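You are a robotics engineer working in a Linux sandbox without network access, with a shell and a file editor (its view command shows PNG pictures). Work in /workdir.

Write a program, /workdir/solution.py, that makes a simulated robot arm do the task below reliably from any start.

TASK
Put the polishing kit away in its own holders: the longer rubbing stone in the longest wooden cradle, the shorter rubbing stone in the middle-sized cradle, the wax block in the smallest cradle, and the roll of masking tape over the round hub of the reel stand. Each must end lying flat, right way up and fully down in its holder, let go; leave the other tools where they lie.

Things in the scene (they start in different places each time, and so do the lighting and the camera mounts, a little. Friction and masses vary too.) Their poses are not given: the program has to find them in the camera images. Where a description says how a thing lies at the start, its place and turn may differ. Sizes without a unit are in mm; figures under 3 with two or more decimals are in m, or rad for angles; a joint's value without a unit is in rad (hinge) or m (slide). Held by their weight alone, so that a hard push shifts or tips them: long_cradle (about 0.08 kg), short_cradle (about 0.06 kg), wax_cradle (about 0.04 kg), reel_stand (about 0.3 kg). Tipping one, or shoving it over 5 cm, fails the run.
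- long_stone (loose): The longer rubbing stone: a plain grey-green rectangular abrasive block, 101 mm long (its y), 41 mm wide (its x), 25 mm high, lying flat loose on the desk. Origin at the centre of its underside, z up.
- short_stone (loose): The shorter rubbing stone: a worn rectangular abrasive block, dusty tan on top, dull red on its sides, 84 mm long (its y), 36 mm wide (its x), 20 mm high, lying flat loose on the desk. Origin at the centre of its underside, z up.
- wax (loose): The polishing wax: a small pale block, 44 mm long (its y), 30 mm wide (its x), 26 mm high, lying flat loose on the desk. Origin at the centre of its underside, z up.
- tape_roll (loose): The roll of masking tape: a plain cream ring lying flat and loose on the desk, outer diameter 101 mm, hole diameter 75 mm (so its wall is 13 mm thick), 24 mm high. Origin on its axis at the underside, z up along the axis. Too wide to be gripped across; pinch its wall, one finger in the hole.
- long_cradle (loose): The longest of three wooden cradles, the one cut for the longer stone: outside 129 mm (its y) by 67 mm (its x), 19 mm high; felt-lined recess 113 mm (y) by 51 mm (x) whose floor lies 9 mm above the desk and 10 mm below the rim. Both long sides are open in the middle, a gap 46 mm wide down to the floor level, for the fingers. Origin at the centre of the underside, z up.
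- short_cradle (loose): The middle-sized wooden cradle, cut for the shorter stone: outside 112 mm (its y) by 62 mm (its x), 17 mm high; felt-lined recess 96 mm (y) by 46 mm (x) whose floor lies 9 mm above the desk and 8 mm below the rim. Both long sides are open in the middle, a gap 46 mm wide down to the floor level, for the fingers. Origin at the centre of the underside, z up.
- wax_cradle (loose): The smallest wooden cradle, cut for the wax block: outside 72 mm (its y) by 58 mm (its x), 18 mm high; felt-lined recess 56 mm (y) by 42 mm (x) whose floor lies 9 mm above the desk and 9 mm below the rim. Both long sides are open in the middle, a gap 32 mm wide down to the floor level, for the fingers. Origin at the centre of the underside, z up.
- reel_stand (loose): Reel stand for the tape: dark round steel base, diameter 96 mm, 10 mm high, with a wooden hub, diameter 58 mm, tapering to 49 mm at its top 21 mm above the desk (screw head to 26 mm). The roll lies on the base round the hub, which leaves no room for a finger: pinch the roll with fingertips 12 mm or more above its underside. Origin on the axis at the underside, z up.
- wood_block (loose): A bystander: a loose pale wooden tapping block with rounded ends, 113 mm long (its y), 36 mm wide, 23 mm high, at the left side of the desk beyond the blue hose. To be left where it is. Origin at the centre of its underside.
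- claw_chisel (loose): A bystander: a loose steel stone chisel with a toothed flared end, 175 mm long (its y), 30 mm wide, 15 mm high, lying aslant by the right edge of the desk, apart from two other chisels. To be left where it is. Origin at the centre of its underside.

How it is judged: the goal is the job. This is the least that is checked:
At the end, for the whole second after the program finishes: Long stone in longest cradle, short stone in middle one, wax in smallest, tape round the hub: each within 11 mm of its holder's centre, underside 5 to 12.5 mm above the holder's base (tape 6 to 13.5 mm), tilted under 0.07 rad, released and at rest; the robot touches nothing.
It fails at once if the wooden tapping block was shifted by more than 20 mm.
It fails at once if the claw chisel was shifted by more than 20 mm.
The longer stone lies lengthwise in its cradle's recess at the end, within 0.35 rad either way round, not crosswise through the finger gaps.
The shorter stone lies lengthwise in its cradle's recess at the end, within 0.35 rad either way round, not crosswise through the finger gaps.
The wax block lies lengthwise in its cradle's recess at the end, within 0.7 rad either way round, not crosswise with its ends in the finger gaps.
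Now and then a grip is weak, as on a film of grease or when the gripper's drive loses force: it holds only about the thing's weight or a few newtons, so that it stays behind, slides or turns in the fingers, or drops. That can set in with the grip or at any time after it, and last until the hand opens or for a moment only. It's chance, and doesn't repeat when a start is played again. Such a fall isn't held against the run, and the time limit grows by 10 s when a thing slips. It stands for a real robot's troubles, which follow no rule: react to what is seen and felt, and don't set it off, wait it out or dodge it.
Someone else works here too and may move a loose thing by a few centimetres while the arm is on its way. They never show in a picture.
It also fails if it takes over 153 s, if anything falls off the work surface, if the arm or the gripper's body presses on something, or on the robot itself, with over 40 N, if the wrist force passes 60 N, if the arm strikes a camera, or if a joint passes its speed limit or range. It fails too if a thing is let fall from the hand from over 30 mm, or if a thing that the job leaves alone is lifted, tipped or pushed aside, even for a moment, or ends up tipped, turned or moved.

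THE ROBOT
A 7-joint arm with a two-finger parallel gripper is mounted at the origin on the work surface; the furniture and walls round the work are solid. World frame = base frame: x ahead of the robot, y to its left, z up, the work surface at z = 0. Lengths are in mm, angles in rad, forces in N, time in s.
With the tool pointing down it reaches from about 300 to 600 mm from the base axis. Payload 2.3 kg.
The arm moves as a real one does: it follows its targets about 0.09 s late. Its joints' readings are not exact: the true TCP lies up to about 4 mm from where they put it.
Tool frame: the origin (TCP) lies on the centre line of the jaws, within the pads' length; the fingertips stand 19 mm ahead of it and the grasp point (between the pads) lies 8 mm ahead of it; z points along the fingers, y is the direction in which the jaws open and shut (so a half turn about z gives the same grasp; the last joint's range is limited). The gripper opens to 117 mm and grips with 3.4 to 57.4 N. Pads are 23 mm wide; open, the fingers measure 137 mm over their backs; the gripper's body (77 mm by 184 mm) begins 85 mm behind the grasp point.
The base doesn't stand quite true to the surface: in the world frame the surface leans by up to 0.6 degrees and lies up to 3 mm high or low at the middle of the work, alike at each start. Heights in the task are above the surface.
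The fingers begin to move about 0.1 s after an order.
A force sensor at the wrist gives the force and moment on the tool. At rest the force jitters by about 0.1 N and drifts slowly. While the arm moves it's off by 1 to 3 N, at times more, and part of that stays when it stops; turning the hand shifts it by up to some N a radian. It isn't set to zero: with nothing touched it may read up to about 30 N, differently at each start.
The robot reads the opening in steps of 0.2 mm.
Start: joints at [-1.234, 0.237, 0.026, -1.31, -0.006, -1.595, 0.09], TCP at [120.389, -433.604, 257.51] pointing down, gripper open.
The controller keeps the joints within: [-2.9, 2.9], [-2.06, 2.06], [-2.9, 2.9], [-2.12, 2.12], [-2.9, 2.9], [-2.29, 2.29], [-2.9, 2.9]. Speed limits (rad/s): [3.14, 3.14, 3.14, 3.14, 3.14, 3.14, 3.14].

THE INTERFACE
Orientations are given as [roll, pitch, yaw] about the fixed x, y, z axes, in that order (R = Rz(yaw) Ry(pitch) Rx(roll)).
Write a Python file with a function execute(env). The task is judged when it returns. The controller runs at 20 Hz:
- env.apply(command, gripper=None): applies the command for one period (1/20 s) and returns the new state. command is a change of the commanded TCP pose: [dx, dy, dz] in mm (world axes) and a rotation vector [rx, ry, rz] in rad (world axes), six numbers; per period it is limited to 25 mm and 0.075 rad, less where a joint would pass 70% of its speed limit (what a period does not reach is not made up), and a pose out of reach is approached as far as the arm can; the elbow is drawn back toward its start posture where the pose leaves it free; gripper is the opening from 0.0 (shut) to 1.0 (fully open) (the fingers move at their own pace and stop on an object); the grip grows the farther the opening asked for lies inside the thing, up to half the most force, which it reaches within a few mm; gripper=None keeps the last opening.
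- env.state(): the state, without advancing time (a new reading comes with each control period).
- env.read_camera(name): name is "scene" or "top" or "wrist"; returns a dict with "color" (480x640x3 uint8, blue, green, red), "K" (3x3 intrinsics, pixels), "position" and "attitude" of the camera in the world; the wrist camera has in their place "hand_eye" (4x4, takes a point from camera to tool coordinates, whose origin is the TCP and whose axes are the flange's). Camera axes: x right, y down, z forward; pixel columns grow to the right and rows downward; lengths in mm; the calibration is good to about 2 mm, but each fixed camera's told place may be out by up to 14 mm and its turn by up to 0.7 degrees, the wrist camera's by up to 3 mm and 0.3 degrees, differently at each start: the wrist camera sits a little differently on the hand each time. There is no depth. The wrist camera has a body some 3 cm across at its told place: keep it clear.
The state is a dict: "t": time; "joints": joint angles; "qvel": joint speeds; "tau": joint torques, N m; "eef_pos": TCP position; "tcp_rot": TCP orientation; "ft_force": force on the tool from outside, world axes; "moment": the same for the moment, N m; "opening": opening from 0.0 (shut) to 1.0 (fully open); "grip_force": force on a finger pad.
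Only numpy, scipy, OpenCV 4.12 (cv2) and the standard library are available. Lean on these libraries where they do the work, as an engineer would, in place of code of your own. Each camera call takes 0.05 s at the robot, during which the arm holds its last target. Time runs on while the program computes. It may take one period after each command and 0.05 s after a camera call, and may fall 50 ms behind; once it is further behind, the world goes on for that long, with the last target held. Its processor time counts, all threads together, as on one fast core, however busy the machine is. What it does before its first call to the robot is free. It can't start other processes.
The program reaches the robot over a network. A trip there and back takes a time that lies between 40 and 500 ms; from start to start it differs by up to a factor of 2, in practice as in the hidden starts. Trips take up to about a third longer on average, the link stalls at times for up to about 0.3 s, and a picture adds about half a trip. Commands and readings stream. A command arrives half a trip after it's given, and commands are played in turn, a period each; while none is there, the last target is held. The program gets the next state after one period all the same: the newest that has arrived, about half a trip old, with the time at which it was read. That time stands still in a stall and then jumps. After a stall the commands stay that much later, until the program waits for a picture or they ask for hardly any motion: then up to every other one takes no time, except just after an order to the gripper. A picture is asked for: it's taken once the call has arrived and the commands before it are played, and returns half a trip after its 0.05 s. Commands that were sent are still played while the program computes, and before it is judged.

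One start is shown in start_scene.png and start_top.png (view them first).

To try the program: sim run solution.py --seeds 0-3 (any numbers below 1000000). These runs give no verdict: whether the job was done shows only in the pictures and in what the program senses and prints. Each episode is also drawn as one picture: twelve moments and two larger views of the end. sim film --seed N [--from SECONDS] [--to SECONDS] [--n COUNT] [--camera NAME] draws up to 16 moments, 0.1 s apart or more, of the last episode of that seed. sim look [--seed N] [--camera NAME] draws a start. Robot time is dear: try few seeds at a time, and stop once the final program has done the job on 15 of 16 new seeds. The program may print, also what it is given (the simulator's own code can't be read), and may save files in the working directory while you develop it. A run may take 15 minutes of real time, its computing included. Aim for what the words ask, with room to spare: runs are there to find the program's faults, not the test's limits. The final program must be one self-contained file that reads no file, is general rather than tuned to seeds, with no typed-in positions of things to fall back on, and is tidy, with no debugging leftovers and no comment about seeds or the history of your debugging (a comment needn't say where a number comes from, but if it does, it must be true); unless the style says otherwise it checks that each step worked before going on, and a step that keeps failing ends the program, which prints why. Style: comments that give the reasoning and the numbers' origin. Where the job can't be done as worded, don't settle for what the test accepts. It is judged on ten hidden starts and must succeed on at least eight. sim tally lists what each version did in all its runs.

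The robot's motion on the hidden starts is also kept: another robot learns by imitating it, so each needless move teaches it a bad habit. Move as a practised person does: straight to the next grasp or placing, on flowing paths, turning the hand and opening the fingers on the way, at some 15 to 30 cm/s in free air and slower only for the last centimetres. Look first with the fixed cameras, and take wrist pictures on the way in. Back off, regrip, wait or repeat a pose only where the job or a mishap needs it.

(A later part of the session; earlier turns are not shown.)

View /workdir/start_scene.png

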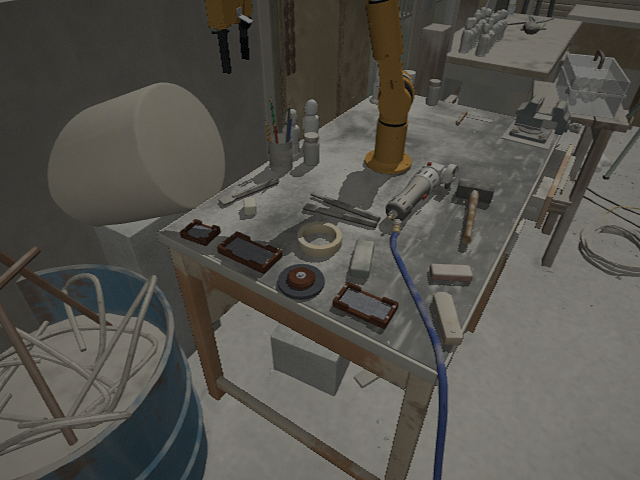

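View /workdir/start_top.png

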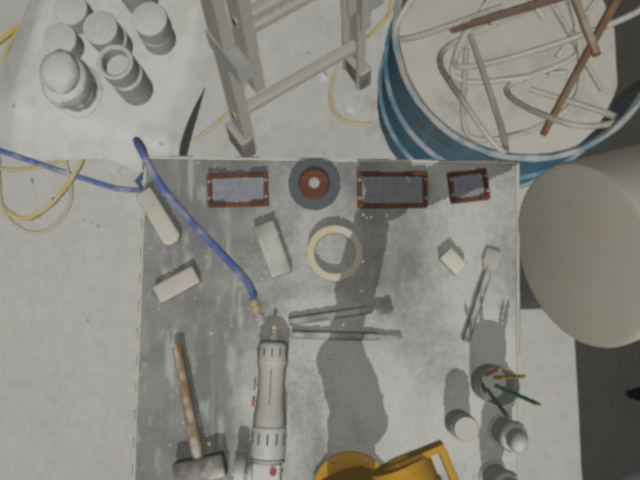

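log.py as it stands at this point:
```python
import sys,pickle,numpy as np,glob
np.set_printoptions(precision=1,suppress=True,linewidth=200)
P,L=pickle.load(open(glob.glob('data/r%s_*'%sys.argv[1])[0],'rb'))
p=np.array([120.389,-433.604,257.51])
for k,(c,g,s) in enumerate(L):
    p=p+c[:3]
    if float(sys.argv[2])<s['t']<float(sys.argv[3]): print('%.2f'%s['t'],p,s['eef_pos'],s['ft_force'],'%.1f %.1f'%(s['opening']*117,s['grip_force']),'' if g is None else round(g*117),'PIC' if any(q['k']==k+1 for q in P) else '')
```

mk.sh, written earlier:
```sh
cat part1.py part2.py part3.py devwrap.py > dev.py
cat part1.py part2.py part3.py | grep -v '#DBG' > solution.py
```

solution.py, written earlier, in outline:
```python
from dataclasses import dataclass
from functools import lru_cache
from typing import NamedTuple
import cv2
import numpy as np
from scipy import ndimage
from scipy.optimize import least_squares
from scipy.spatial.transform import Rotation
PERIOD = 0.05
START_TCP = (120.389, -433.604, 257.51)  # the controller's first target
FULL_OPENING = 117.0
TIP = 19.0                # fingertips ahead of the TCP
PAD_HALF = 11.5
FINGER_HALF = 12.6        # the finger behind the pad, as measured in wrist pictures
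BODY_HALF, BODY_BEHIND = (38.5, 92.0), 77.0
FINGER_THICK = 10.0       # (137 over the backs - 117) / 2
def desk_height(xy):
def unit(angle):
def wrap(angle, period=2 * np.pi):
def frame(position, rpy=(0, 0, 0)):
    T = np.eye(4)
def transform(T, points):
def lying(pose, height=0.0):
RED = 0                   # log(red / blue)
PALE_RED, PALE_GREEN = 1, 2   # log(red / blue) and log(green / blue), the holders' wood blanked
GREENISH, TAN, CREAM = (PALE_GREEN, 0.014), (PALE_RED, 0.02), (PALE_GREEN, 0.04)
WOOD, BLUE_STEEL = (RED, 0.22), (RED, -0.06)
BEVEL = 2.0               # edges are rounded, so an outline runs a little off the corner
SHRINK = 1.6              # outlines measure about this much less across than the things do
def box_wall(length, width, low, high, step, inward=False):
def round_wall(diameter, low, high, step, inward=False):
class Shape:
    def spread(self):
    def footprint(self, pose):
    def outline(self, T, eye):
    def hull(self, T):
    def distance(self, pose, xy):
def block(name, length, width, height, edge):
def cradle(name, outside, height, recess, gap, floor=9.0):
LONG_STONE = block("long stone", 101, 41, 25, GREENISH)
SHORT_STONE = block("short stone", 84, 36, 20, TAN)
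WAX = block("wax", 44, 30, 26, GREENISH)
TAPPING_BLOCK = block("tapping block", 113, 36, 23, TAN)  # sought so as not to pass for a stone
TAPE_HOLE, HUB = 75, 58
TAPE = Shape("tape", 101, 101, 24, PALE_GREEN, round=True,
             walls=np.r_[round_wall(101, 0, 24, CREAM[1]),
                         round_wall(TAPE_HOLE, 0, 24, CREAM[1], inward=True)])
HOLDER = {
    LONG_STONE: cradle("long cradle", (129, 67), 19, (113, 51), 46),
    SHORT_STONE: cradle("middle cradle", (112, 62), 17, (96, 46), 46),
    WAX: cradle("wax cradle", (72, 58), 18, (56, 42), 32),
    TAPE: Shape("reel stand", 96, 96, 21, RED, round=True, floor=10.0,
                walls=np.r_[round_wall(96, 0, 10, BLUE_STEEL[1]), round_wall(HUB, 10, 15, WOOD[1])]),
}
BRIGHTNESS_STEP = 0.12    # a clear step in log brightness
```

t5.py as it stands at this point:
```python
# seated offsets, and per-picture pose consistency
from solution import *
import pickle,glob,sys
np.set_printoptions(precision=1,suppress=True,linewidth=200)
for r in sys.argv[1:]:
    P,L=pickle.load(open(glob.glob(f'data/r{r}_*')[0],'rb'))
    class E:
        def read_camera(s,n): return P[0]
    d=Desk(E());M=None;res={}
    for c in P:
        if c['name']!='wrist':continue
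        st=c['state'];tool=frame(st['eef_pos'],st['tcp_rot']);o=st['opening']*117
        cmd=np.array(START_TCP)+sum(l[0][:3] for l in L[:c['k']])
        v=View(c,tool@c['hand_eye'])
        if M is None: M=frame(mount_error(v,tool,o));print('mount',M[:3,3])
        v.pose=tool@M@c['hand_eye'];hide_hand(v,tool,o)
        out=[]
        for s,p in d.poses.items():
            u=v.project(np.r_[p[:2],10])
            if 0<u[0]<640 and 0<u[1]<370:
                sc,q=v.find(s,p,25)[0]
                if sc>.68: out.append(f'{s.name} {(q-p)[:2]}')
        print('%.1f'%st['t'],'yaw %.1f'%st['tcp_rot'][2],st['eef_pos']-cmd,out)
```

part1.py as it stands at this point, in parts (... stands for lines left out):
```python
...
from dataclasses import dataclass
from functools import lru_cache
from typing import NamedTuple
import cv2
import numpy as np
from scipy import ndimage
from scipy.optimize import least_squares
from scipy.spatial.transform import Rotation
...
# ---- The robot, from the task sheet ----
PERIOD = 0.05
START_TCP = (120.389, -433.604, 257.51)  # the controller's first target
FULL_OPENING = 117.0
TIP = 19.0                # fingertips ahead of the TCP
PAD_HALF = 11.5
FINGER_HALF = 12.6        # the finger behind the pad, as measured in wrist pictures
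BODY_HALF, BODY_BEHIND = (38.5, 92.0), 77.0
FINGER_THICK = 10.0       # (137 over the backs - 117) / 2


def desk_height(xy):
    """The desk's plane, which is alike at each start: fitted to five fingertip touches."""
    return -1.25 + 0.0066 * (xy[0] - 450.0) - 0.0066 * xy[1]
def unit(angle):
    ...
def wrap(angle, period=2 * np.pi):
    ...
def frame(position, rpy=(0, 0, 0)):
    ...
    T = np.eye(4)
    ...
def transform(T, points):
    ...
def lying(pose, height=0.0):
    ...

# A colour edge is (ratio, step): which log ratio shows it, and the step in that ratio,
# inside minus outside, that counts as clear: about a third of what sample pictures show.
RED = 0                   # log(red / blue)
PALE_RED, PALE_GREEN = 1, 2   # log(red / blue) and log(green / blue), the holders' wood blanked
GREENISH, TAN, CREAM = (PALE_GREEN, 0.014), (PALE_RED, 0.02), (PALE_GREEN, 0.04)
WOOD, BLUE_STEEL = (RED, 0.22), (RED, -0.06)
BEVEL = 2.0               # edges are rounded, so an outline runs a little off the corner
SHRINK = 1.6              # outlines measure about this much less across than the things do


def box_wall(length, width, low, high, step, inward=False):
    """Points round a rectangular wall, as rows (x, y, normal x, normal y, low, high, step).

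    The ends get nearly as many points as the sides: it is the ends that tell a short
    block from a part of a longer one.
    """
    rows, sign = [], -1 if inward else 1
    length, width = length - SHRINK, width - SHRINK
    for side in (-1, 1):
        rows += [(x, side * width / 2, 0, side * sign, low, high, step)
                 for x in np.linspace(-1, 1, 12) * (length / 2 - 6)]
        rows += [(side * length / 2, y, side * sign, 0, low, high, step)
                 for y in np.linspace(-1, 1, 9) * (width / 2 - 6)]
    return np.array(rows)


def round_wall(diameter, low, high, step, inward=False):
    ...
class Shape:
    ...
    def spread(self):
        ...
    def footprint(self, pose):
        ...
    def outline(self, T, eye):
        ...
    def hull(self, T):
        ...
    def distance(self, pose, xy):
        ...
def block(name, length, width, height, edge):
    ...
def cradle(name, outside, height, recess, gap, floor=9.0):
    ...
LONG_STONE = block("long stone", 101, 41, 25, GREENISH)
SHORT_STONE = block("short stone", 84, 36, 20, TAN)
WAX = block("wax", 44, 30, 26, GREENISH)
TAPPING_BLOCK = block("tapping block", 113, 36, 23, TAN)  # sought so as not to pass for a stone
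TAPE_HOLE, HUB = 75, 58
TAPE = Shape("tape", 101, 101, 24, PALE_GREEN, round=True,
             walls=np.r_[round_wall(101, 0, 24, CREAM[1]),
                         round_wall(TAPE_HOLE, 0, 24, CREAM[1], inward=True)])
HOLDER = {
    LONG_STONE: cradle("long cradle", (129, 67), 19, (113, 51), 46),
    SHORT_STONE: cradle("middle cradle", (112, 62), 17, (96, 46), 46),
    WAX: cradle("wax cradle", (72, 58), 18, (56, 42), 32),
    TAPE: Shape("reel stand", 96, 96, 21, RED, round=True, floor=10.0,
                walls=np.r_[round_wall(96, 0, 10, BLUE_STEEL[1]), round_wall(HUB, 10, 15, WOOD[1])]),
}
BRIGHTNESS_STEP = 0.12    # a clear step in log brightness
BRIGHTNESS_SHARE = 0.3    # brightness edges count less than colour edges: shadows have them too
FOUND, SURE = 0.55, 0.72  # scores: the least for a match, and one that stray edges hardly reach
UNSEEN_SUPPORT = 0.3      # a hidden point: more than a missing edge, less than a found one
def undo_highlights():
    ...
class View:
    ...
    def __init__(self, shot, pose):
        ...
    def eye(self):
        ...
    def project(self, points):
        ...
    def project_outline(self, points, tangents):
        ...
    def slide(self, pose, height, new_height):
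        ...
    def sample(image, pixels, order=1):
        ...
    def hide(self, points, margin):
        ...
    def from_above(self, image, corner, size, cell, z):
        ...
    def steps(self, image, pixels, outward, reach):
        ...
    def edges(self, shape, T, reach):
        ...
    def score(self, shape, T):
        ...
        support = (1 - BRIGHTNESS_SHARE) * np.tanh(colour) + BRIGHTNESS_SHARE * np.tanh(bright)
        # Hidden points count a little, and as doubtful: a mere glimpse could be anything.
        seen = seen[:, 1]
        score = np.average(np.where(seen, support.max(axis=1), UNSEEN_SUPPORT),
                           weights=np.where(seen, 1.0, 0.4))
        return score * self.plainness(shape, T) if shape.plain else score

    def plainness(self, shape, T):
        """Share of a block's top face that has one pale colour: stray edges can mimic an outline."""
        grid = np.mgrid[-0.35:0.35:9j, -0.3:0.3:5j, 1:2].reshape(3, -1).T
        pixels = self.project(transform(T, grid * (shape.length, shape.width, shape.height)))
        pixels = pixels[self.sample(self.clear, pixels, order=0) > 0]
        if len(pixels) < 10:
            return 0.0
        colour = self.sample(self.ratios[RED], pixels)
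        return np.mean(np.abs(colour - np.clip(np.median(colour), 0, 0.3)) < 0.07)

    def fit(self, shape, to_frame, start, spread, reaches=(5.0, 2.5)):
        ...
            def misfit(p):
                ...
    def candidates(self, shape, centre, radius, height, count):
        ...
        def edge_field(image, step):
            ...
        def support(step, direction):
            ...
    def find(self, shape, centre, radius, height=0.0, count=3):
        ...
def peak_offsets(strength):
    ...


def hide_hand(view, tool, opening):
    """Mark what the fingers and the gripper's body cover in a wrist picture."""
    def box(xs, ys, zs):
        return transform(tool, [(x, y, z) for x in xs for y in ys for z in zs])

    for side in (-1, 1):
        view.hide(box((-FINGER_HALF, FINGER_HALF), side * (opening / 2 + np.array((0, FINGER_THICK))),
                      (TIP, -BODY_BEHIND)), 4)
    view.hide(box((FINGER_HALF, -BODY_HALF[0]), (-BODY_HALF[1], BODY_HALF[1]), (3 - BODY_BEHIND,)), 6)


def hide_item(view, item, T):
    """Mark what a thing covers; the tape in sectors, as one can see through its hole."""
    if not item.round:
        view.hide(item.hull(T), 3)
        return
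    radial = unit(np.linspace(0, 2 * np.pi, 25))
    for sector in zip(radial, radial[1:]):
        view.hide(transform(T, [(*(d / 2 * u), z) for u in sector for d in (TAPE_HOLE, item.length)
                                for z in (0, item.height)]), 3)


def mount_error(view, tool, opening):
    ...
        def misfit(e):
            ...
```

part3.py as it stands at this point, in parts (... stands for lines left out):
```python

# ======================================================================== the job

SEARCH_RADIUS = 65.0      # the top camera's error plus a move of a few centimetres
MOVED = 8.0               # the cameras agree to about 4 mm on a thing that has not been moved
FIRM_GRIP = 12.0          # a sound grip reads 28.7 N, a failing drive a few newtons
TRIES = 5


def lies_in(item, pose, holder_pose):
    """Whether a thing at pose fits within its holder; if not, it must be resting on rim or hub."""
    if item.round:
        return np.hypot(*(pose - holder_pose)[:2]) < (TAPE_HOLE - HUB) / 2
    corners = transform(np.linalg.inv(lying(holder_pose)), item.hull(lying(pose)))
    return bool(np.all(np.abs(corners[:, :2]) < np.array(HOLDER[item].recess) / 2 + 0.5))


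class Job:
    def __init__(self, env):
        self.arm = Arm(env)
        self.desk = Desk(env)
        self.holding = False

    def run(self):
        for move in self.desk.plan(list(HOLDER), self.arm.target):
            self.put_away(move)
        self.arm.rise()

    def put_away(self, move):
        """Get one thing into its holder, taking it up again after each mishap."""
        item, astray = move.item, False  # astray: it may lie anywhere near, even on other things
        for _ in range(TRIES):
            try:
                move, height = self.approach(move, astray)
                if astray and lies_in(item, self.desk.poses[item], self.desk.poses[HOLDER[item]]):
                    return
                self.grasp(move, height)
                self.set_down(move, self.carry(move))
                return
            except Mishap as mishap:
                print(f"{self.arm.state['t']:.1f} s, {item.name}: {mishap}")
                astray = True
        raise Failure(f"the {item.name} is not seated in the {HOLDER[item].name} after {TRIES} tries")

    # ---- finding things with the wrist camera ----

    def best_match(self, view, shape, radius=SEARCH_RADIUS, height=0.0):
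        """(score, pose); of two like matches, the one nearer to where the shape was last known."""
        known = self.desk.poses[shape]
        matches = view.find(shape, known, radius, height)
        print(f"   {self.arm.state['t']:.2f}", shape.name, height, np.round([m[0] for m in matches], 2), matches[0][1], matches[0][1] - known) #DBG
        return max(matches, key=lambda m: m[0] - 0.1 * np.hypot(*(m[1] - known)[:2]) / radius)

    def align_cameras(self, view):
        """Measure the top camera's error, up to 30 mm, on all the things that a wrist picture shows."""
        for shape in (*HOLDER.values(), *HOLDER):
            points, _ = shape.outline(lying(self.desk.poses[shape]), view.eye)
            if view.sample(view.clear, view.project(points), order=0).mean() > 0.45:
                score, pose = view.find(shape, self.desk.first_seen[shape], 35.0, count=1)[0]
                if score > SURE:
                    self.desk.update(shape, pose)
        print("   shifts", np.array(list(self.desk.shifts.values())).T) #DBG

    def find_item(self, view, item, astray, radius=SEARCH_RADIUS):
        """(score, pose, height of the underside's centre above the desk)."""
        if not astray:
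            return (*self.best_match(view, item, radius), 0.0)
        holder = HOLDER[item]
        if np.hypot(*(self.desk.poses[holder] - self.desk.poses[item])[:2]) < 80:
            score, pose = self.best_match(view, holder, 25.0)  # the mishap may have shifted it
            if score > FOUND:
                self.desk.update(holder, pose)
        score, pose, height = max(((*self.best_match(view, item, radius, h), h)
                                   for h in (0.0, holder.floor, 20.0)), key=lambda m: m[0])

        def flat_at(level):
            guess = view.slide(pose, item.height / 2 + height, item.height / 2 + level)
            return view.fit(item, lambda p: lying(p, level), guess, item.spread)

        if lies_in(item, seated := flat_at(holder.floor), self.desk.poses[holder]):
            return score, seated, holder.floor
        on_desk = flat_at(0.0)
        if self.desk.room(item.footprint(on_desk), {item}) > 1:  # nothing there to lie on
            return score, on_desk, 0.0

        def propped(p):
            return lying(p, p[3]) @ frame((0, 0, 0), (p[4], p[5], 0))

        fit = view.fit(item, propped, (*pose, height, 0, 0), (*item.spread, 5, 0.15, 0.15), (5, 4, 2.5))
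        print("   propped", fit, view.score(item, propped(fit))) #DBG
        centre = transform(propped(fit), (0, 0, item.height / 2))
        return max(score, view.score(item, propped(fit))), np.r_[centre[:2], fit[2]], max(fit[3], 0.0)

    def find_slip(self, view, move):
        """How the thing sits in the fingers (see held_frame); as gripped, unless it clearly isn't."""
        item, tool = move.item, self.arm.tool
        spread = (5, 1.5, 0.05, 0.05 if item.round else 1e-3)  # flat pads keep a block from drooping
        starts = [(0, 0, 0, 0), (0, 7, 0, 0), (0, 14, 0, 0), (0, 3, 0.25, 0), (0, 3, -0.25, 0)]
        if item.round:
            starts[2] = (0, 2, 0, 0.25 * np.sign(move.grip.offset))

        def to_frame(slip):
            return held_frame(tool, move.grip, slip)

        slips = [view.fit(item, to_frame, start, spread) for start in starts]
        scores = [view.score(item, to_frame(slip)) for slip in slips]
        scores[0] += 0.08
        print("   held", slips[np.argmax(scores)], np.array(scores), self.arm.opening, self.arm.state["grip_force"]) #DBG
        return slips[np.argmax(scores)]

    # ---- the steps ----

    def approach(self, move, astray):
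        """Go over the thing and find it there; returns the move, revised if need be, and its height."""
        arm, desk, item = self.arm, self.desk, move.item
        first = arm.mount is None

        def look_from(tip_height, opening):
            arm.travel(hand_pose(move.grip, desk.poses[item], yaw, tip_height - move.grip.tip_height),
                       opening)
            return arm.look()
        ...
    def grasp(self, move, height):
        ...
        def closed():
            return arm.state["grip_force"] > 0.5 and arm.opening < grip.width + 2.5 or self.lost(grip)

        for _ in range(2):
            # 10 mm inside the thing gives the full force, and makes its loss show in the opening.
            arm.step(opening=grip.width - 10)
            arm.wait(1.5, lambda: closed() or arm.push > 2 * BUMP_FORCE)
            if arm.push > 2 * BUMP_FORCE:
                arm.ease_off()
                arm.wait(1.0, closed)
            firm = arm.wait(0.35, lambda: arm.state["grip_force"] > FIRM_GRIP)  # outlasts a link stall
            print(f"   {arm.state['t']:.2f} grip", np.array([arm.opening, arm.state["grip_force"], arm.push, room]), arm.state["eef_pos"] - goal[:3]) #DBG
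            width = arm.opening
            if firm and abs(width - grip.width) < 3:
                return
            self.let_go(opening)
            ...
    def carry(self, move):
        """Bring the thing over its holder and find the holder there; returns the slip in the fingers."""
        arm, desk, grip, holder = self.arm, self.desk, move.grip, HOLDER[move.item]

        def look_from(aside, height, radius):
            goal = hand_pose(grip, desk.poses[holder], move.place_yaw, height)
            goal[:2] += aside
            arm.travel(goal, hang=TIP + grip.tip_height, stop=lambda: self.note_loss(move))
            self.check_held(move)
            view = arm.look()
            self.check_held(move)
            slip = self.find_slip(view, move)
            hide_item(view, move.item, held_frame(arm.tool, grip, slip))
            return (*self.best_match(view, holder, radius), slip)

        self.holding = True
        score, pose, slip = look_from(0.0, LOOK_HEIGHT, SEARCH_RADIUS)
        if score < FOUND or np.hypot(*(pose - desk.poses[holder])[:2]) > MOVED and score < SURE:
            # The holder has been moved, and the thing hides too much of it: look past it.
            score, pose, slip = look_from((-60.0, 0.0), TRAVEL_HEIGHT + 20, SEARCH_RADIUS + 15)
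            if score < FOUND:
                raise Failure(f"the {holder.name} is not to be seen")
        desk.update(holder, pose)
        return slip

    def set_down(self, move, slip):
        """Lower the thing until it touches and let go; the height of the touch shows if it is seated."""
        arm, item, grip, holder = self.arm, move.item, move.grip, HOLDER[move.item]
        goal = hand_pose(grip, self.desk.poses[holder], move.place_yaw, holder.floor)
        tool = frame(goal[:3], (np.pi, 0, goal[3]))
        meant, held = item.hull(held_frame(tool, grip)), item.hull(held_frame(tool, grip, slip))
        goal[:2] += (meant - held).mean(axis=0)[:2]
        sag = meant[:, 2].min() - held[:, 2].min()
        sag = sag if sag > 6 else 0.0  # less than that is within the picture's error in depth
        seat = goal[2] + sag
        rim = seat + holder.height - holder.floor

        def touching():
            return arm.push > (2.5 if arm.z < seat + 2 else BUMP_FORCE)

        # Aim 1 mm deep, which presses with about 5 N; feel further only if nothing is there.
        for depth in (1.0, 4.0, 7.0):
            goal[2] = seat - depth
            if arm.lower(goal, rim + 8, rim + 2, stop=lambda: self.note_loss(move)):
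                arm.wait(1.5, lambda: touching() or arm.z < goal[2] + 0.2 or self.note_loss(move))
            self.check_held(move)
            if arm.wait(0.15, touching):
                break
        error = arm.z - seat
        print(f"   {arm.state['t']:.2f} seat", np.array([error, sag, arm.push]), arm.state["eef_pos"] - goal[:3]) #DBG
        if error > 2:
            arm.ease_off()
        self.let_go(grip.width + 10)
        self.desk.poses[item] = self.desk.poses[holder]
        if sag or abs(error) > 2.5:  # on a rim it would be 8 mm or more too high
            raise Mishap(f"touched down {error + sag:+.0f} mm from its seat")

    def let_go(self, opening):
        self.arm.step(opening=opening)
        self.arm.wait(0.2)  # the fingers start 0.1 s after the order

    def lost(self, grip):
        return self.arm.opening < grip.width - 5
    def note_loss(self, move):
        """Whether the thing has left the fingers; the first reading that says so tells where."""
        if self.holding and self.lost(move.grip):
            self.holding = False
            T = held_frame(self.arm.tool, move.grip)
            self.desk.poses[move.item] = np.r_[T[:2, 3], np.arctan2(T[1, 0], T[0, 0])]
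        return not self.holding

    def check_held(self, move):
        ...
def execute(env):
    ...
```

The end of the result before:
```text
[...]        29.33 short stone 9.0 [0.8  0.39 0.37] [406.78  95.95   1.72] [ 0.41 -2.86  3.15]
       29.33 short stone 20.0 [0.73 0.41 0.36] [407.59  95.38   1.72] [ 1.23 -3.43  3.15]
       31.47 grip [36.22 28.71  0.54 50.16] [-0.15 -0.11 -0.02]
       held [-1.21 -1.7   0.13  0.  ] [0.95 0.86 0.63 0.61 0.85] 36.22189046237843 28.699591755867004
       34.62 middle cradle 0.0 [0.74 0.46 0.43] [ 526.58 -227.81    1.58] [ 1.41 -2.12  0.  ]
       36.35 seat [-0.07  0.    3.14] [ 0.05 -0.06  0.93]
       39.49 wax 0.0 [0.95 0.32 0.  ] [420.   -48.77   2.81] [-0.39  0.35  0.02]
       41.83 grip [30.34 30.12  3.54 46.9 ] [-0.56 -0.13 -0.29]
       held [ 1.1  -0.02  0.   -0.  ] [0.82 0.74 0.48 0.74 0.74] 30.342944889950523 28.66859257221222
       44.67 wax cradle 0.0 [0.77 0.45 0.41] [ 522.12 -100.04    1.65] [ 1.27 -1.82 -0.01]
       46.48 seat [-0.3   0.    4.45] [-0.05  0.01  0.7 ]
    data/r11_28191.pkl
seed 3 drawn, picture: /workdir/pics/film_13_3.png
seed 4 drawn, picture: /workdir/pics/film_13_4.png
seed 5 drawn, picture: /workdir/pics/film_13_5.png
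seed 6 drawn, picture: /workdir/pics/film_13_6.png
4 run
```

```bash
cd /workdir; python3 log.py 11 26.3 28.2; cat > t7.py <<'E'
from solution import *
import pickle,glob,sys
np.set_printoptions(precision=2,suppress=True,linewidth=200)
ims=[]
for r in sys.argv[1:]:
    P,L=pickle.load(open(glob.glob(f'data/r{r}_*')[0],'rb'));M=None
    for c in P:
        if c['name']!='wrist':continue
        st=c['state'];tool=frame(st['eef_pos'],st['tcp_rot']);o=st['opening']*117
        v=View(c,tool@c['hand_eye'])
        if M is None: M=frame(mount_error(v,tool,o));print('mount',M[:3,3])
        if st['grip_force']<1: continue
        v.pose=tool@M@c['hand_eye'];hide_hand(v,tool,o)
        it,g=max(((i,g) for i in HOLDER for g in grips(i) if abs(g.width-o)<2.5),key=lambda a:v.score(a[0],held_frame(tool,a[1])))
        f=lambda s:held_frame(tool,g,s)
        s=v.fit(it,f,np.zeros(4),(5,.1,.002,.001))
        px,ow,col,br,seen=v.edges(it,f(s),6)
        off=peak_offsets((np.arcsinh(np.maximum(col,0))+.5*np.tanh(br))*seen)
        W=it.walls
        print(it.name,s,round(v.score(it,f(s)),2),np.array([np.median(off[m]) if (m:=seen[:,6]&(W[:,2:4]@d>.8)).any() else np.nan for d in ((1,0),(-1,0),(0,1),(0,-1))]))
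        im=cv2.resize(c['color'],None,fx=1.5,fy=1.5,interpolation=cv2.INTER_CUBIC)
        for a in px[seen[:,6]]: cv2.circle(im,(int(a[0]*1.5+.75),int(a[1]*1.5+.75)),1,(0,255,0),-1)
        if not it.round: ims.append(im[170:690,380:680])
cv2.imwrite('a.png',np.vstack([np.hstack(ims[i:i+6]) for i in (0,6)]))
E
python3 t7.py 8 9 10 11
```

View /workdir/a.png

View /workdir/pics/film_13_6.png

```text
26.32 [411.1 100.2  21.8] [411.  100.3  22.3] [-2.5  7.1 -0.2] 52.0 0.0  
26.37 [411.1 100.2  21.8] [411.  100.3  22. ] [-2.3  7.   0.1] 52.0 0.0  
26.42 [411.1 100.2  21.8] [411.  100.3  21.8] [-2.3  6.9  0.2] 52.0 0.0  
26.46 [411.1 100.2  21.8] [411.  100.3  21.8] [-2.3  6.8  0.3] 50.3 0.0  
26.51 [411.1 100.2  21.8] [411.  100.2  21.8] [-2.4  6.9  0.4] 42.3 0.0  
26.57 [411.1 100.2  21.8] [411.  100.2  21.8] [-2.2  6.9  0.4] 36.2 28.7  
26.62 [411.1 100.2  22.3] [411.  100.2  21.8] [-2.2  6.9  0.8] 36.2 28.7  
26.68 [411.1 100.2  24.1] [411.  100.2  21.8] [-2.2  6.9  0.8] 36.2 28.7  
26.73 [411.1 100.2  28.2] [411.  100.2  21.8] [-2.2  6.9  1.2] 36.2 28.7  
26.78 [411.1 100.2  34.4] [411.  100.2  21.8] [-2.4  7.   1.2] 36.4 15.0  
26.83 [411.1 100.2  42.1] [411.  100.2  21.8] [-2.3  6.9  1.3] 36.4 13.9  
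26.88 [411.1 100.2  50.2] [411.  100.2  21.8] [-2.2  6.9  1.5] 36.4 13.8  
26.93 [411.2  99.8  58.3] [411.  100.2  21.7] [-2.3  7.   1.6] 36.4 13.8  
26.94 [411.5  98.9  66.5] [411.  100.2  21.7] [-2.3  6.9  1.6] 36.4 13.8  
26.97 [412.2  97.1  74.1] [411.  100.2  21.7] [-2.1  6.9  1.5] 36.4 13.8  
27.02 [413.3  93.9  80.4] [411.  100.2  21.7] [-2.3  7.   1.5] 36.4 13.8  
27.10 [414.9  89.3  84.4] [411.  100.2  21.7] [-2.   7.1  1.1] 36.4 13.8  
27.15 [417.1  83.1  86.3] [409.8  99.9  21.8] [-0.9  7.7 -1. ] 36.4 13.8  
27.20 [419.8  75.1  86.7] [407.3  99.1  23.2] [-2.9  6.4 -2.6] 36.4 13.8  
27.28 [423.1  65.7  86.7] [406.   98.7  33.1] [-2.7  6.7 -0.6] 36.0 13.7  
27.33 [426.9  55.   86.7] [406.7  98.9  41.1] [-2.9  6.4  1.1] 30.2 0.0  
27.38 [429.9  46.5  86.7] [407.7  99.2  49.4] [-3.4  6.8  0.2] 27.5 0.0  
27.43 [431.9  40.6  86.7] [408.8  99.2  57.6] [-2.6  7.2 -0.5] 26.6 0.0  
27.46 [433.1  37.4  86.7] [409.3  99.2  61.6] [-2.8  7.3 -0.2] 26.4 0.0  
27.48 [433.4  36.3  86.7] [409.6  99.1  64.3] [-2.6  7.3 -0. ] 26.2 0.0  
27.52 [433.4  36.4  86.7] [410.2  98.4  71.6] [-3.2  7.6  0.5] 26.0 0.0  
27.57 [433.3  36.7  86.8] [411.3  97.2  77.4] [-3.   9.4  0.5] 26.0 0.0  
27.68 [433.   37.4  86.8] [416.7  83.2  84. ] [-1.6  7.4 -0.3] 26.0 0.0  
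27.72 [432.3  39.   86.8] [418.5  77.4  85.4] [-3.1  7.3 -0.2] 26.0 0.0 117 
27.77 [431.2  41.6  86.8] [421.5  67.7  86.8] [-2.   6.8  1. ] 26.0 0.0  
27.82 [429.5  45.4  86.8] [425.   57.3  87.2] [-2.   7.2  0.3] 26.0 0.0  
27.86 [427.3  50.5  86.8] [427.7  48.6  87.3] [-2.4  6.9 -0.2] 26.0 0.0  
27.91 [424.6  56.8  86.8] [430.9  38.7  87.6] [-1.3  5.6 -0.8] 26.0 0.0  
27.96 [421.5  63.9  86.8] [432.2  32.2  87.9] [-2.1  4.1  0.2] 26.0 0.0  
28.03 [418.3  71.2  86.8] [432.8  33.7  87.4] [-1.8  5.3 -0.3] 26.0 0.0  
28.08 [415.2  78.3  86.8] [432.9  36.9  87. ] [-2.3  8.4  0.5] 26.0 0.0  
28.12 [412.5  84.6  86.8] [432.6  39.1  87.1] [-2.8  7.2  0.4] 26.0 0.0  
28.18 [410.3  89.7  86.8] [432.4  40.7  86.9] [-2.2  7.3  0.5] 26.0 0.0  
mount [0.13 0.29 3.91]
tape [-0.5   1.96 -0.01  0.  ] 0.79 [-0.06 -0.64  0.24 -2.14]
long stone [-1.32  0.    0.   -0.  ] 0.72 [ 0.15   nan  0.12 -0.71]
short stone [ 1.6   1.06  0.   -0.  ] 0.85 [-1.1  -1.66  1.79 -2.15]
wax [-1.22  0.01 -0.    0.  ] 0.76 [-0.22 -0.32   nan  0.41]
mount [-1.83 -0.41  1.5 ]
short stone [ 0.15  0.02  0.   -0.  ] 0.77 [-0.06   nan  0.68 -2.26]
tape [-0.51  0.1  -0.   -0.02] 0.8 [-0.26 -1.32 -3.22  0.26]
long stone [ 0.49  0.03 -0.    0.  ] 0.72 [-0.04   nan -0.7  -2.79]
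wax [ 1.08  0.01 -0.    0.  ] 0.74 [-0.19 -0.29   nan   nan]
mount [0.21 0.39 0.59]
tape [-0.95  0.08 -0.   -0.02] 0.74 [-0.47  0.76 -3.12  0.65]
wax [ 0.62  0.   -0.    0.  ] 0.72 [-0.02 -0.06   nan   nan]
short stone [ 0.09  0.01  0.   -0.  ] 0.68 [ 0.01   nan  1.9  -0.9 ]
long stone [ 0.33  0.01 -0.   -0.  ] 0.73 [ 0.04   nan  0.08 -1.61]
mount [ 0.52 -0.54  4.65]
tape [ 1.5   0.13 -0.   -0.01] 0.84 [-0.74 -2.14 -2.83  0.27]
long stone [-0.16  0.01 -0.   -0.  ] 0.76 [ 0.13   nan  0.14 -1.37]
short stone [-1.36  0.01  0.   -0.  ] 0.75 [ 0.     nan  2.51 -1.03]
wax [ 1.09 -0.    0.   -0.  ] 0.74 [0.08 0.04  nan  nan]
```

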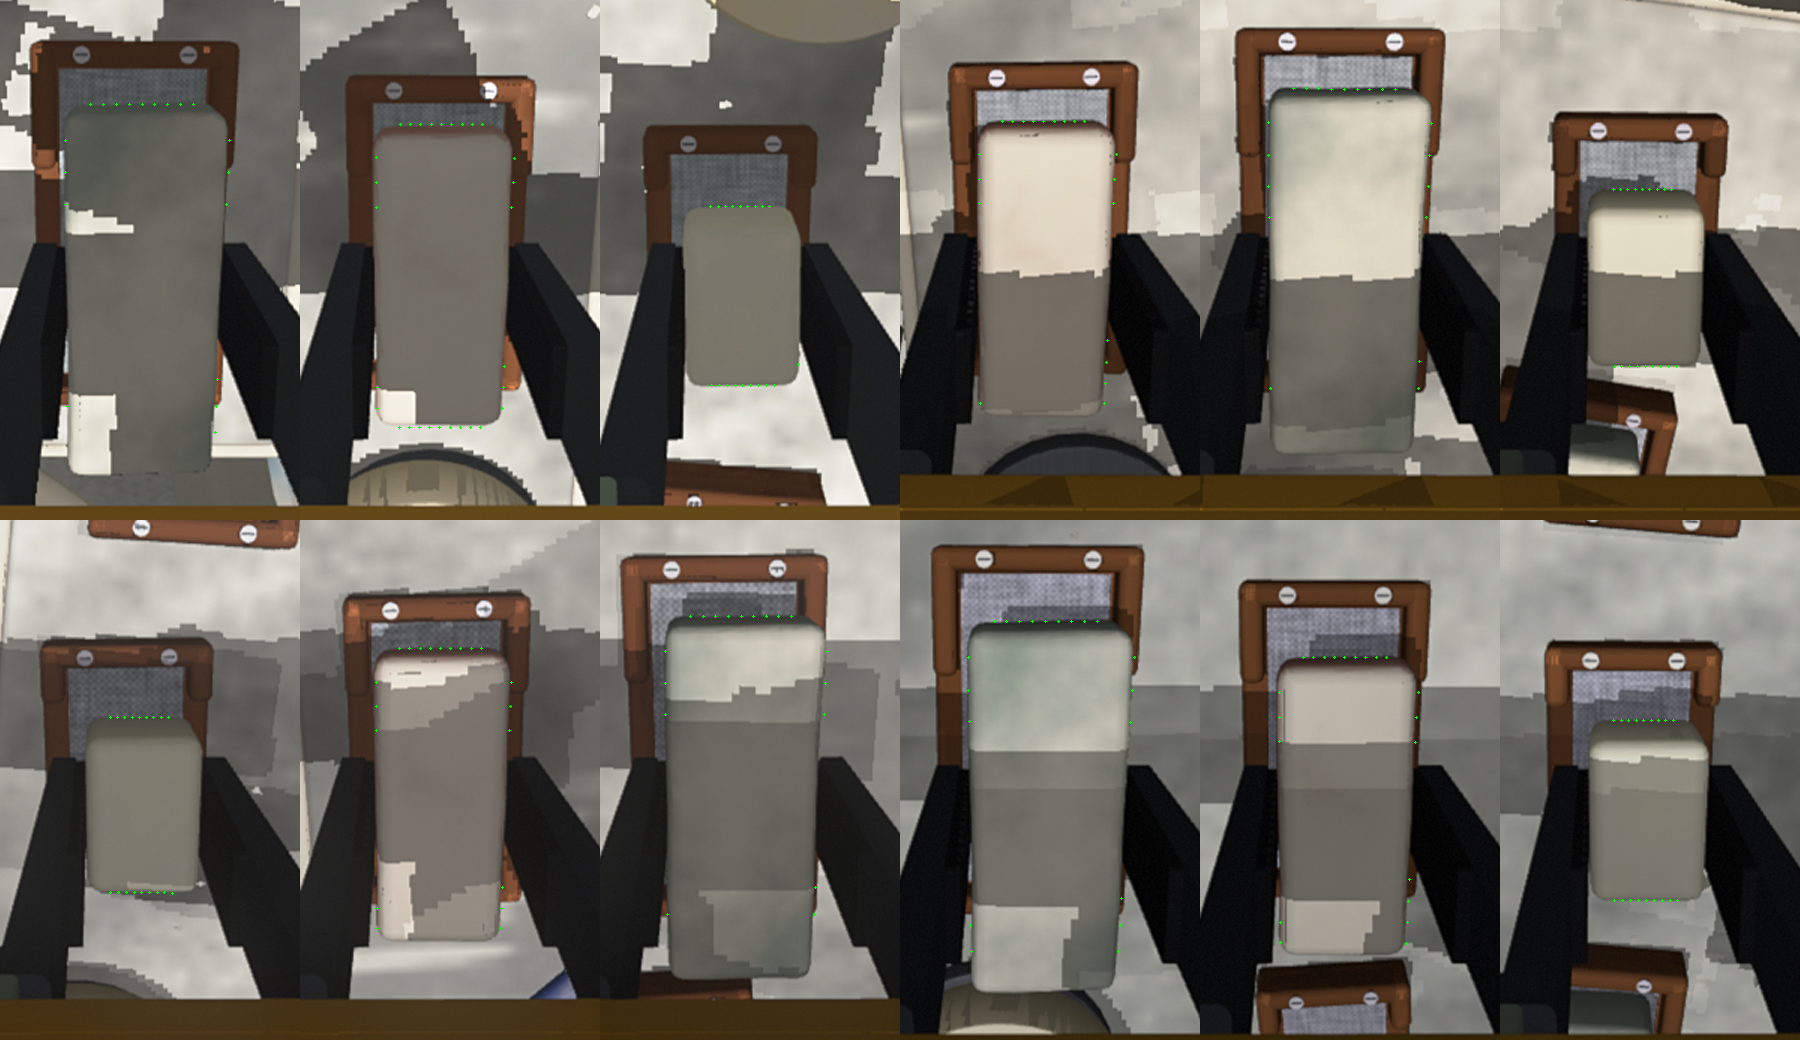

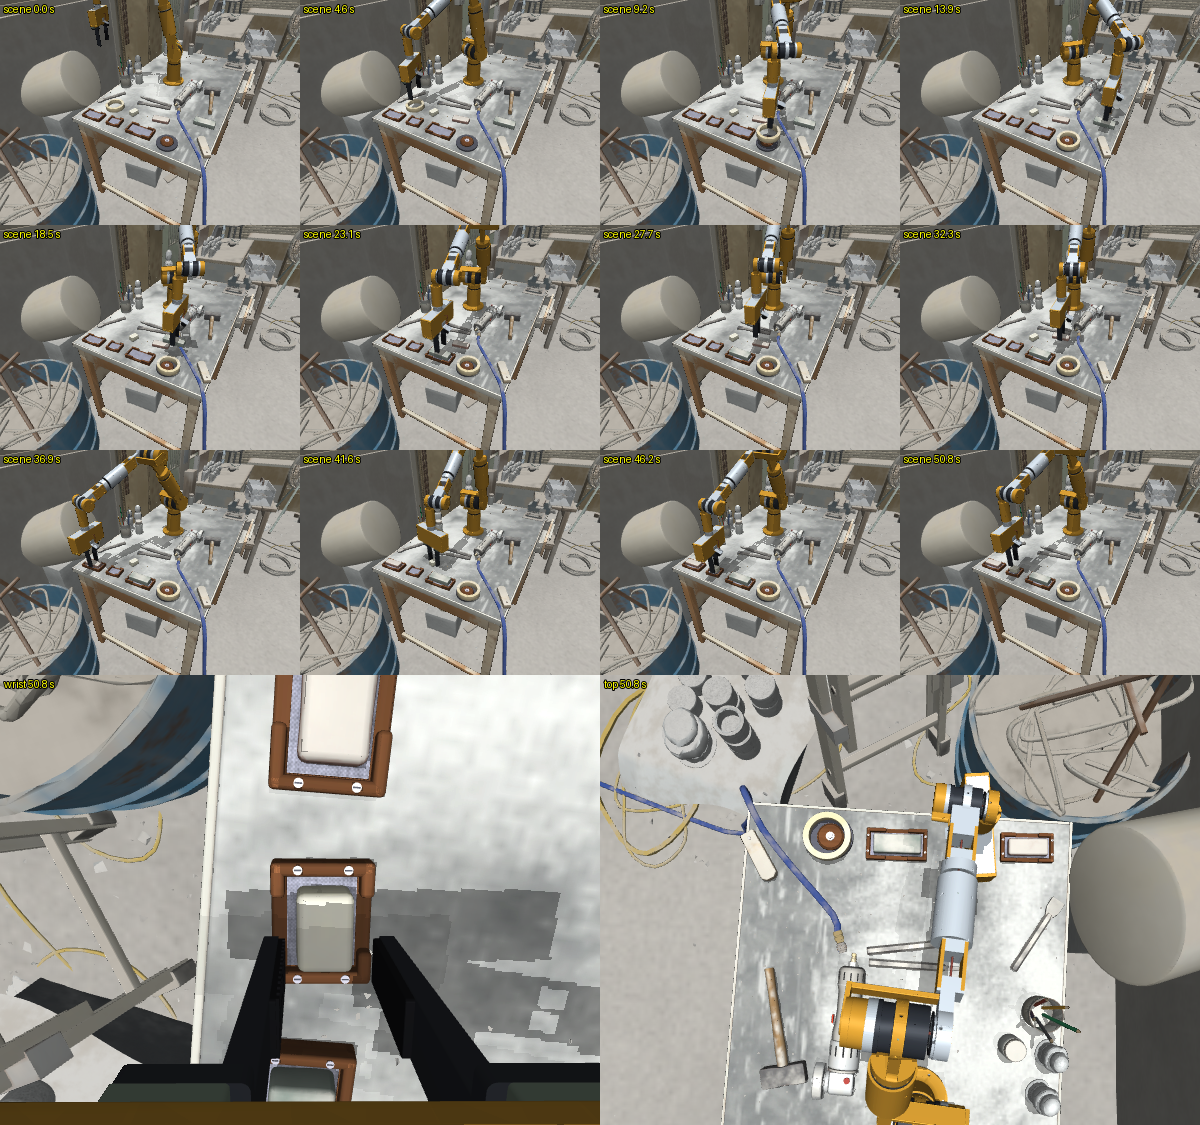

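```bash
cd /workdir; python3 - <<'E'
def rep(a,b):
    global s
    assert a in s,a
    s=s.replace(a,b)
s=open('part1.py').read()
a=s.index("    for side in (-1, 1):\n        view.hide(box");b=s.index("def hide_item")
s=s[:a]+'''    # Carriage and body edges as measured in wrist pictures.
    across = (-FINGER_HALF, FINGER_HALF)
    for side in (-1, 1):
        pad, end = side * opening / 2, side * BODY_HALF[1]
        view.hide(box(across, (pad, pad + side * FINGER_THICK), (TIP, -74)), 4)
        view.hide(box(across, (pad, end), (-74, -97)), 6)
    view.hide(box((21.5, -BODY_HALF[0]), (-BODY_HALF[1], BODY_HALF[1]), (-97,)), 8)


'''+s[b:]
rep("BODY_HALF, BODY_BEHIND = (38.5, 92.0), 77.0","BODY_HALF = (38.5, 92.0)")
rep("BEVEL = 2.0 ","BEVEL = 3.0 ")
rep('''    def plainness(''','''    def pins_down(self, shape, T):
        """Whether edges in two directions are seen; along one edge a fit could slide."""
        _, outward, colour, _, seen = self.edges(shape, T, 1)
        outward = outward[seen[:, 1] & (colour.max(axis=1) > 1)]
        return np.linalg.eigvalsh(outward.T @ outward)[0] > 5

    def plainness(''')
open('part1.py','w').write(s)
s=open('part3.py').read()
rep("FIRM_GRIP = 12.0          # a sound grip reads 28.7 N, a failing drive a few newtons","FIRM_GRIP = 21.0          # sound grips read 26 to 30 N, a slippery one about half of that")
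a=s.index("        slips = [view.fit");b=s.index("    # ---- the steps")
s=s[:a]+'''        slips = [view.fit(item, to_frame, start, spread) for start in starts]
        scores = [view.score(item, to_frame(slip)) for slip in slips]
        scores[0] += 0.08  # the benefit of the doubt
        slip = slips[np.argmax(scores)]
        print("   held", slip, np.array(scores), self.faltered) #DBG
        # One picture gives depth only to about 6 mm and tilt to 0.13 rad. Within that, and with a
        # grip that never faltered, only the place along the pads is in question.
        if self.faltered or slip[1] > 8 or np.abs(slip[2:]).max() > 0.17:
            return slip
        return view.fit(item, to_frame, starts[0], (5, 0.01, 1e-4, 1e-4))

'''+s[b:]
rep("        self.holding = False\n\n","        self.holding = False\n        self.faltered = False  # the present grip has felt weak, or took the thing from a slope\n\n")
rep('''                self.set_down(move, self.carry(move))
                return
''','''                error = self.set_down(move, self.carry(move))
                if error > 5:  # on the rim or the hub, it seems: lift, look and aim once more
                    error = self.set_down(move, self.carry(move))
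                self.let_go(move.grip.width + 10)
                self.desk.poses[item] = self.desk.poses[HOLDER[item]]
                if abs(error) < 2.5:  # sound placings touch within 1 mm; a rim is 8 mm or more high
                    return
                raise Mishap(f"touched down {error:+.0f} mm from its seat")
''')
rep('''            if firm and abs(width - grip.width) < 3:
''','''            if firm and abs(width - grip.width) < 3:
                self.holding, self.faltered = True, height > 0
''')
rep('''            return (*self.best_match(view, holder, radius), slip)

        self.holding = True
''','''            score, pose = self.best_match(view, holder, radius)
            return score * view.pins_down(holder, lying(pose)), pose, slip

''')
rep('''        if score < FOUND or np.hypot(*(pose - desk.poses[holder])[:2]) > MOVED and score < SURE:
''','''        if score < 0.62:  # half hidden as it is, the holder scores about 0.7, stray edges up to 0.52
''')
rep('''"""Lower the thing until it touches and let go; the height of the touch shows if it is seated."""''','''"""Lower the thing until it touches; returns how far above its proper height the hand stopped."""''')
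a=s.index("        sag = meant");b=s.index("    def let_go")
s=s[:a]+'''        sag = max(meant[:, 2].min() - held[:, 2].min(), 0)
        seat = goal[2]
        rim = seat + sag + holder.height - holder.floor

        def touching():
            return arm.push > (2.5 if arm.z < goal[2] + 3 else BUMP_FORCE)

        # Aim 1 mm deep, which presses with about 5 N; feel further only if nothing is there.
        # The picture tends to overrate the sag.
        for z in np.arange(seat + max(sag - 4, 0) - 1, seat - 8, -3.0):
            goal[2] = z
            if arm.lower(goal, rim + 8, rim + 2, stop=lambda: self.note_loss(move)):
                arm.wait(1.5, lambda: touching() or arm.z < goal[2] + 0.3 or self.note_loss(move))
            self.check_held(move)
            if arm.wait(0.2, touching):
                break
        error = arm.z - seat
        print(f"   {arm.state['t']:.2f} seat", np.array([error, sag, arm.push, slip[0]]), arm.state["eef_pos"] - goal[:3]) #DBG
        if arm.z > goal[2] + 2.5:
            arm.ease_off()
        return error

'''+s[b:]
rep('''        if self.holding and self.lost''','''        self.faltered |= self.arm.state["grip_force"] < FIRM_GRIP
        if self.holding and self.lost''')
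rep("                if error > 5:  #","                if error > 5 and not self.faltered:  #")
open('part3.py','w').write(s)
E
sh mk.sh
cat > inject_drop.py <<'E'

# development only: let each thing fall once, somewhere on the way
_carry=Job.carry; _done=set()
def carry(self, move):
    arm=self.arm
    if move.item not in _done:
        _done.add(move.item)
        rng=np.random.default_rng(int(arm.target[0]*1000))
        goal=hand_pose(move.grip,self.desk.poses[HOLDER[move.item]],move.place_yaw,50)
        n=[int(rng.uniform(10,len(sweep(goal-arm.target))+4))]
        def step(change=np.zeros(4),opening=None):
            n[0]-=1
            if n[0]==0: opening=move.grip.width+1.5; print('INJECT drop',arm.state['t'])
            if n[0]==-7: opening=move.grip.width-10; del arm.step
            Arm.step(arm,change,opening)
        arm.step=step
    return _carry(self,move)
Job.carry=carry
Job.lost=lambda self,grip: self.arm.opening<grip.width-5 or (self.holding and self.arm.state['grip_force']==0)
E
cat dev.py inject_drop.py > dev_drop.py; sim run dev_drop.py --seeds 7-8
```

```text
seed 7: ran (43.06 s, 1.38 s of it while the program computed)
  peaks (forces smoothed over 0.04 s; joint_speed as a share of its limit): {'wrist_N': 5.0, 'joint_speed': 0.56}
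  printed:
       shifts [[-8.24 -8.17 -6.45 -7.45]
     [-0.34  0.93  0.95  1.46]]
       4.60 short stone 0.0 [0.96 0.53 0.19] [432.32 -75.42   3.03] [ 0.05  0.02 -0.  ]
       6.65 grip [36.22 28.7   1.47 16.23] [-1.16 -0.04 -0.65]
    INJECT drop 7.8917
    8.5 s, short stone: slipped from the fingers
       10.39 middle cradle 0.0 [0.96 0.58 0.58] [ 540.05 -100.06    1.57] [ 7.2  -0.54  0.08]
       10.39 short stone 0.0 [0.7  0.52 0.2 ] [ 478.9  -105.51    0.75] [ -9.78 -17.28  -0.05]
       10.39 short stone 9.0 [0.74 0.52 0.41] [ 479.17 -103.95    0.76] [ -9.5  -15.72  -0.04]
       10.39 short stone 20.0 [0.7  0.61 0.48] [487.59 -94.72   0.76] [-1.08 -6.49 -0.04]
       propped [ 483.46 -100.19    0.78   14.49   -0.04   -0.29] 0.9675437393090507
       13.12 grip [36.22 28.68  0.49 -6.51] [ 0.04 -0.06 -0.1 ]
       held [-3.53  9.12  0.2  -0.  ] [0.63 0.87 0.86 0.9  0.52] True
       15.55 middle cradle 0.0 [0.72 0.58 0.37] [ 541.07 -101.45    1.56] [ 1.02 -1.4  -0.  ]
       17.25 seat [14.19 17.21  2.89 -3.53] [0.16 0.1  1.98]
    17.5 s, short stone: touched down +14 mm from its seat
       19.02 middle cradle 0.0 [1.   0.63 0.6 ] [ 541.23 -101.47    1.56] [ 0.17 -0.01  0.  ]
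       19.02 short stone 0.0 [0.87 0.61 0.31] [ 541.44 -100.65    1.57] [0.38 0.8  0.  ]
       19.02 short stone 9.0 [0.98 0.4  0.37] [540.98 -98.82   1.57] [-0.09  2.64  0.  ]
       19.02 short stone 20.0 [0.79 0.37 0.32] [540.41 -97.48   1.57] [-0.66  3.97  0.  ]
       21.59 wax 0.0 [0.95 0.6  0.59] [445.8  121.37   0.25] [ 0.24 -1.61 -0.01]
       23.68 grip [46.08  0.   -0.17 31.5 ] [-0.06 -0.02  0.03]
    23.9 s, wax: the fingers closed to 46 mm, not 30 mm
       25.61 wax 0.0 [0.95 0.37 0.23] [445.72 121.62   0.26] [-0.08  0.26  0.01]
       25.61 wax 9.0 [0.95 0.41 0.4 ] [448.25 122.75   0.26] [2.45 1.38 0.01]
       25.61 wax 20.0 [0.82 0.43 0.35] [451.2  124.06   0.25] [ 5.4   2.69 -0.01]
       27.78 grip [40.77  0.   -0.61 31.3 ] [-0.05  0.04 -0.02]
    28.0 s, wax: the fingers closed to 41 mm, not 30 mm
       29.57 wax 0.0 [0.95 0.38 0.28] [445.54 122.07   0.27] [-0.18  0.45  0.  ]
       29.57 wax 9.0 [0.95 0.45 0.38] [448.04 123.2    0.27] [2.31 1.57 0.  ]
       29.57 wax 20.0 [0.81 0.5  0.37] [450.93 124.47   0.24] [ 5.21  2.85 -0.02]
       31.77 grip [46.08  0.    0.4  31.31] [-0.1   0.23 -0.01]
    32.0 s, wax: the fingers closed to 46 mm, not 30 mm
       33.57 wax 0.0 [0.94 0.38 0.31] [445.41 122.48   0.27] [-0.12  0.42  0.  ]
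       33.57 wax 9.0 [0.95 0.45 0.34] [447.93 123.63   0.27] [2.39 1.56 0.  ]
       33.57 wax 20.0 [0.82 0.47 0.4 ] [450.88 124.94   0.25] [ 5.34  2.87 -0.02]
       35.77 grip [34.7   0.   -0.05 31.3 ] [-0.05  0.32 -0.03]
    36.0 s, wax: the fingers closed to 35 mm, not 30 mm
       37.57 wax 0.0 [0.94 0.48 0.37] [445.13 123.2    0.28] [-0.29  0.71  0.01]
       37.57 wax 9.0 [0.95 0.49 0.44] [447.65 124.35   0.28] [2.23 1.87 0.01]
       37.57 wax 20.0 [0.82 0.51 0.47] [450.56 125.67   0.28] [5.14 3.19 0.01]
       39.78 grip [43.24  0.    0.47 31.28] [-0.11  0.64 -0.05]
    40.0 s, wax: the fingers closed to 43 mm, not 30 mm
    Stopped: the wax is not seated in the wax cradle after 5 tries.
    data/r12_29647.pkl
seed 8: ran (46.45 s, 1.47 s of it while the program computed)
  peaks (forces smoothed over 0.04 s; joint_speed as a share of its limit): {'wrist_N': 27.84, 'joint_speed': 0.31}; upsets: ['long_stone was moved 16 mm at 23.7 s']
  printed:
       shifts [[-3.22 -1.76 -3.76]
     [10.09  8.38  7.63]]
       4.60 short stone 0.0 [0.97 0.6  0.52] [ 387.63 -167.74    0.1 ] [ 0.   -0.03 -0.  ]
       6.65 grip [36.22 28.7  -0.45 49.56] [-0.8   0.23 -0.47]
    INJECT drop 8.3167
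    9.0 s, short stone: slipped from the fingers
       10.63 short stone 0.0 [0.96 0.41 0.38] [490.68 138.39   1.84] [-16.45  32.01   0.65]
       10.63 short stone 9.0 [0.79 0.46 0.42] [492.2  138.85   1.84] [-14.92  32.47   0.65]
       10.63 short stone 20.0 [0.62 0.41 0.37] [493.95 138.16   1.82] [-13.17  31.78   0.63]
       propped [491.08 138.28   1.84  -0.5   -0.05   0.01] 0.9537109191399945
    13.0 s, short stone: a finger landed on something
       14.69 middle cradle 0.0 [0.97 0.52 0.51] [549.5  191.32   1.54] [ 4.4  -0.75  0.02]
       14.69 short stone 0.0 [0.94 0.43 0.38] [491.51 138.58   1.84] [0.98 0.3  0.  ]
       14.69 short stone 9.0 [0.77 0.63 0.42] [490.64 140.01   1.85] [0.11 1.73 0.  ]
       14.69 short stone 20.0 [0.7 0.4 0.3] [489.78 140.47   1.83] [-0.76  2.18 -0.01]
       propped [491.26 140.41   1.85   4.94  -0.03  -0.13] 0.9471856660343172
       17.23 grip [35.46 31.35  9.25 -8.52] [4.94 1.21 6.46]
       held [ 0.46 12.35  0.02 -0.  ] [0.86 0.87 0.87 0.87 0.62] True
       19.07 middle cradle 0.0 [0.72 0.47 0.39] [541.71 190.67   1.53] [-7.79 -0.64 -0.01]
       20.82 seat [11.59 13.23  6.12  0.46] [ 0.09 -0.27  3.36]
    21.1 s, short stone: touched down +12 mm from its seat
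       22.67 middle cradle 0.0 [0.99 0.57 0.56] [542.75 189.78   1.53] [ 1.03 -0.89 -0.  ]
       22.67 short stone 0.0 [0.85 0.51 0.22] [542.99 188.66   1.53] [ 1.28 -2.01 -0.  ]
       22.67 short stone 9.0 [0.99 0.66 0.55] [542.53 190.88   1.53] [ 0.82  0.21 -0.01]
       22.67 short stone 20.0 [0.8  0.54 0.46] [541.95 192.06   1.53] [ 0.23  1.38 -0.01]
       25.08 long stone 0.0 [0.92 0.64 0.48] [338.42 303.39   1.46] [7.23 8.49 0.01]
       27.15 grip [57.08  0.    0.11 56.42] [-0.06 -0.05  0.05]
    27.4 s, long stone: the fingers closed to 57 mm, not 41 mm
       29.07 long stone 0.0 [0.94 0.64 0.47] [338.83 302.64   1.46] [ 0.41 -0.75 -0.  ]
       29.07 long stone 9.0 [0.72 0.58 0.43] [338.43 303.32   1.47] [ 0.01 -0.07  0.  ]
       29.07 long stone 20.0 [0.48 0.43 0.43] [341.61 326.91   1.49] [ 3.19 23.52  0.03]
       31.19 grip [57.08  0.   -0.05 57.13] [-0.03 -0.03  0.  ]
    31.5 s, long stone: the fingers closed to 57 mm, not 41 mm
       33.01 long stone 0.0 [0.94 0.66 0.46] [338.88 302.72   1.46] [0.04 0.08 0.  ]
       33.01 long stone 9.0 [0.72 0.58 0.46] [338.55 303.77   1.47] [-0.29  1.12  0.01]
       33.01 long stone 20.0 [0.45 0.45 0.42] [339.63 313.8    1.46] [ 0.8  11.15  0.  ]
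       35.16 grip [53.1   0.    0.27 57.06] [0.01 0.01 0.  ]
    35.4 s, long stone: the fingers closed to 53 mm, not 41 mm
       36.98 long stone 0.0 [0.93 0.63 0.46] [338.92 302.56   1.46] [ 0.04 -0.16 -0.  ]
       36.98 long stone 9.0 [0.7  0.59 0.42] [338.55 303.59   1.46] [-0.33  0.87 -0.  ]
       36.98 long stone 20.0 [0.44 0.41 0.41] [339.1  303.97   1.48] [0.22 1.25 0.02]
       39.12 grip [54.24  0.   -0.03 57.18] [ 0.12 -0.12 -0.  ]
    39.4 s, long stone: the fingers closed to 54 mm, not 41 mm
       40.97 long stone 0.0 [0.94 0.65 0.46] [338.83 303.22   1.46] [-0.09  0.67  0.  ]
       40.97 long stone 9.0 [0.7  0.59 0.48] [338.49 304.13   1.47] [-0.43  1.58  0.  ]
       40.97 long stone 20.0 [0.42 0.42 0.41] [338.54 314.43   1.48] [-0.37 11.87  0.02]
       43.16 grip [57.08  0.    0.32 56.56] [-0.12  0.04  0.22]
    43.4 s, long stone: the fingers closed to 57 mm, not 41 mm
    Stopped: the long stone is not seated in the long cradle after 5 tries.
    data/r13_27641.pkl
seed 7 drawn, picture: /workdir/pics/film_15_7.png
seed 8 drawn, picture: /workdir/pics/film_15_8.png
2 run
```

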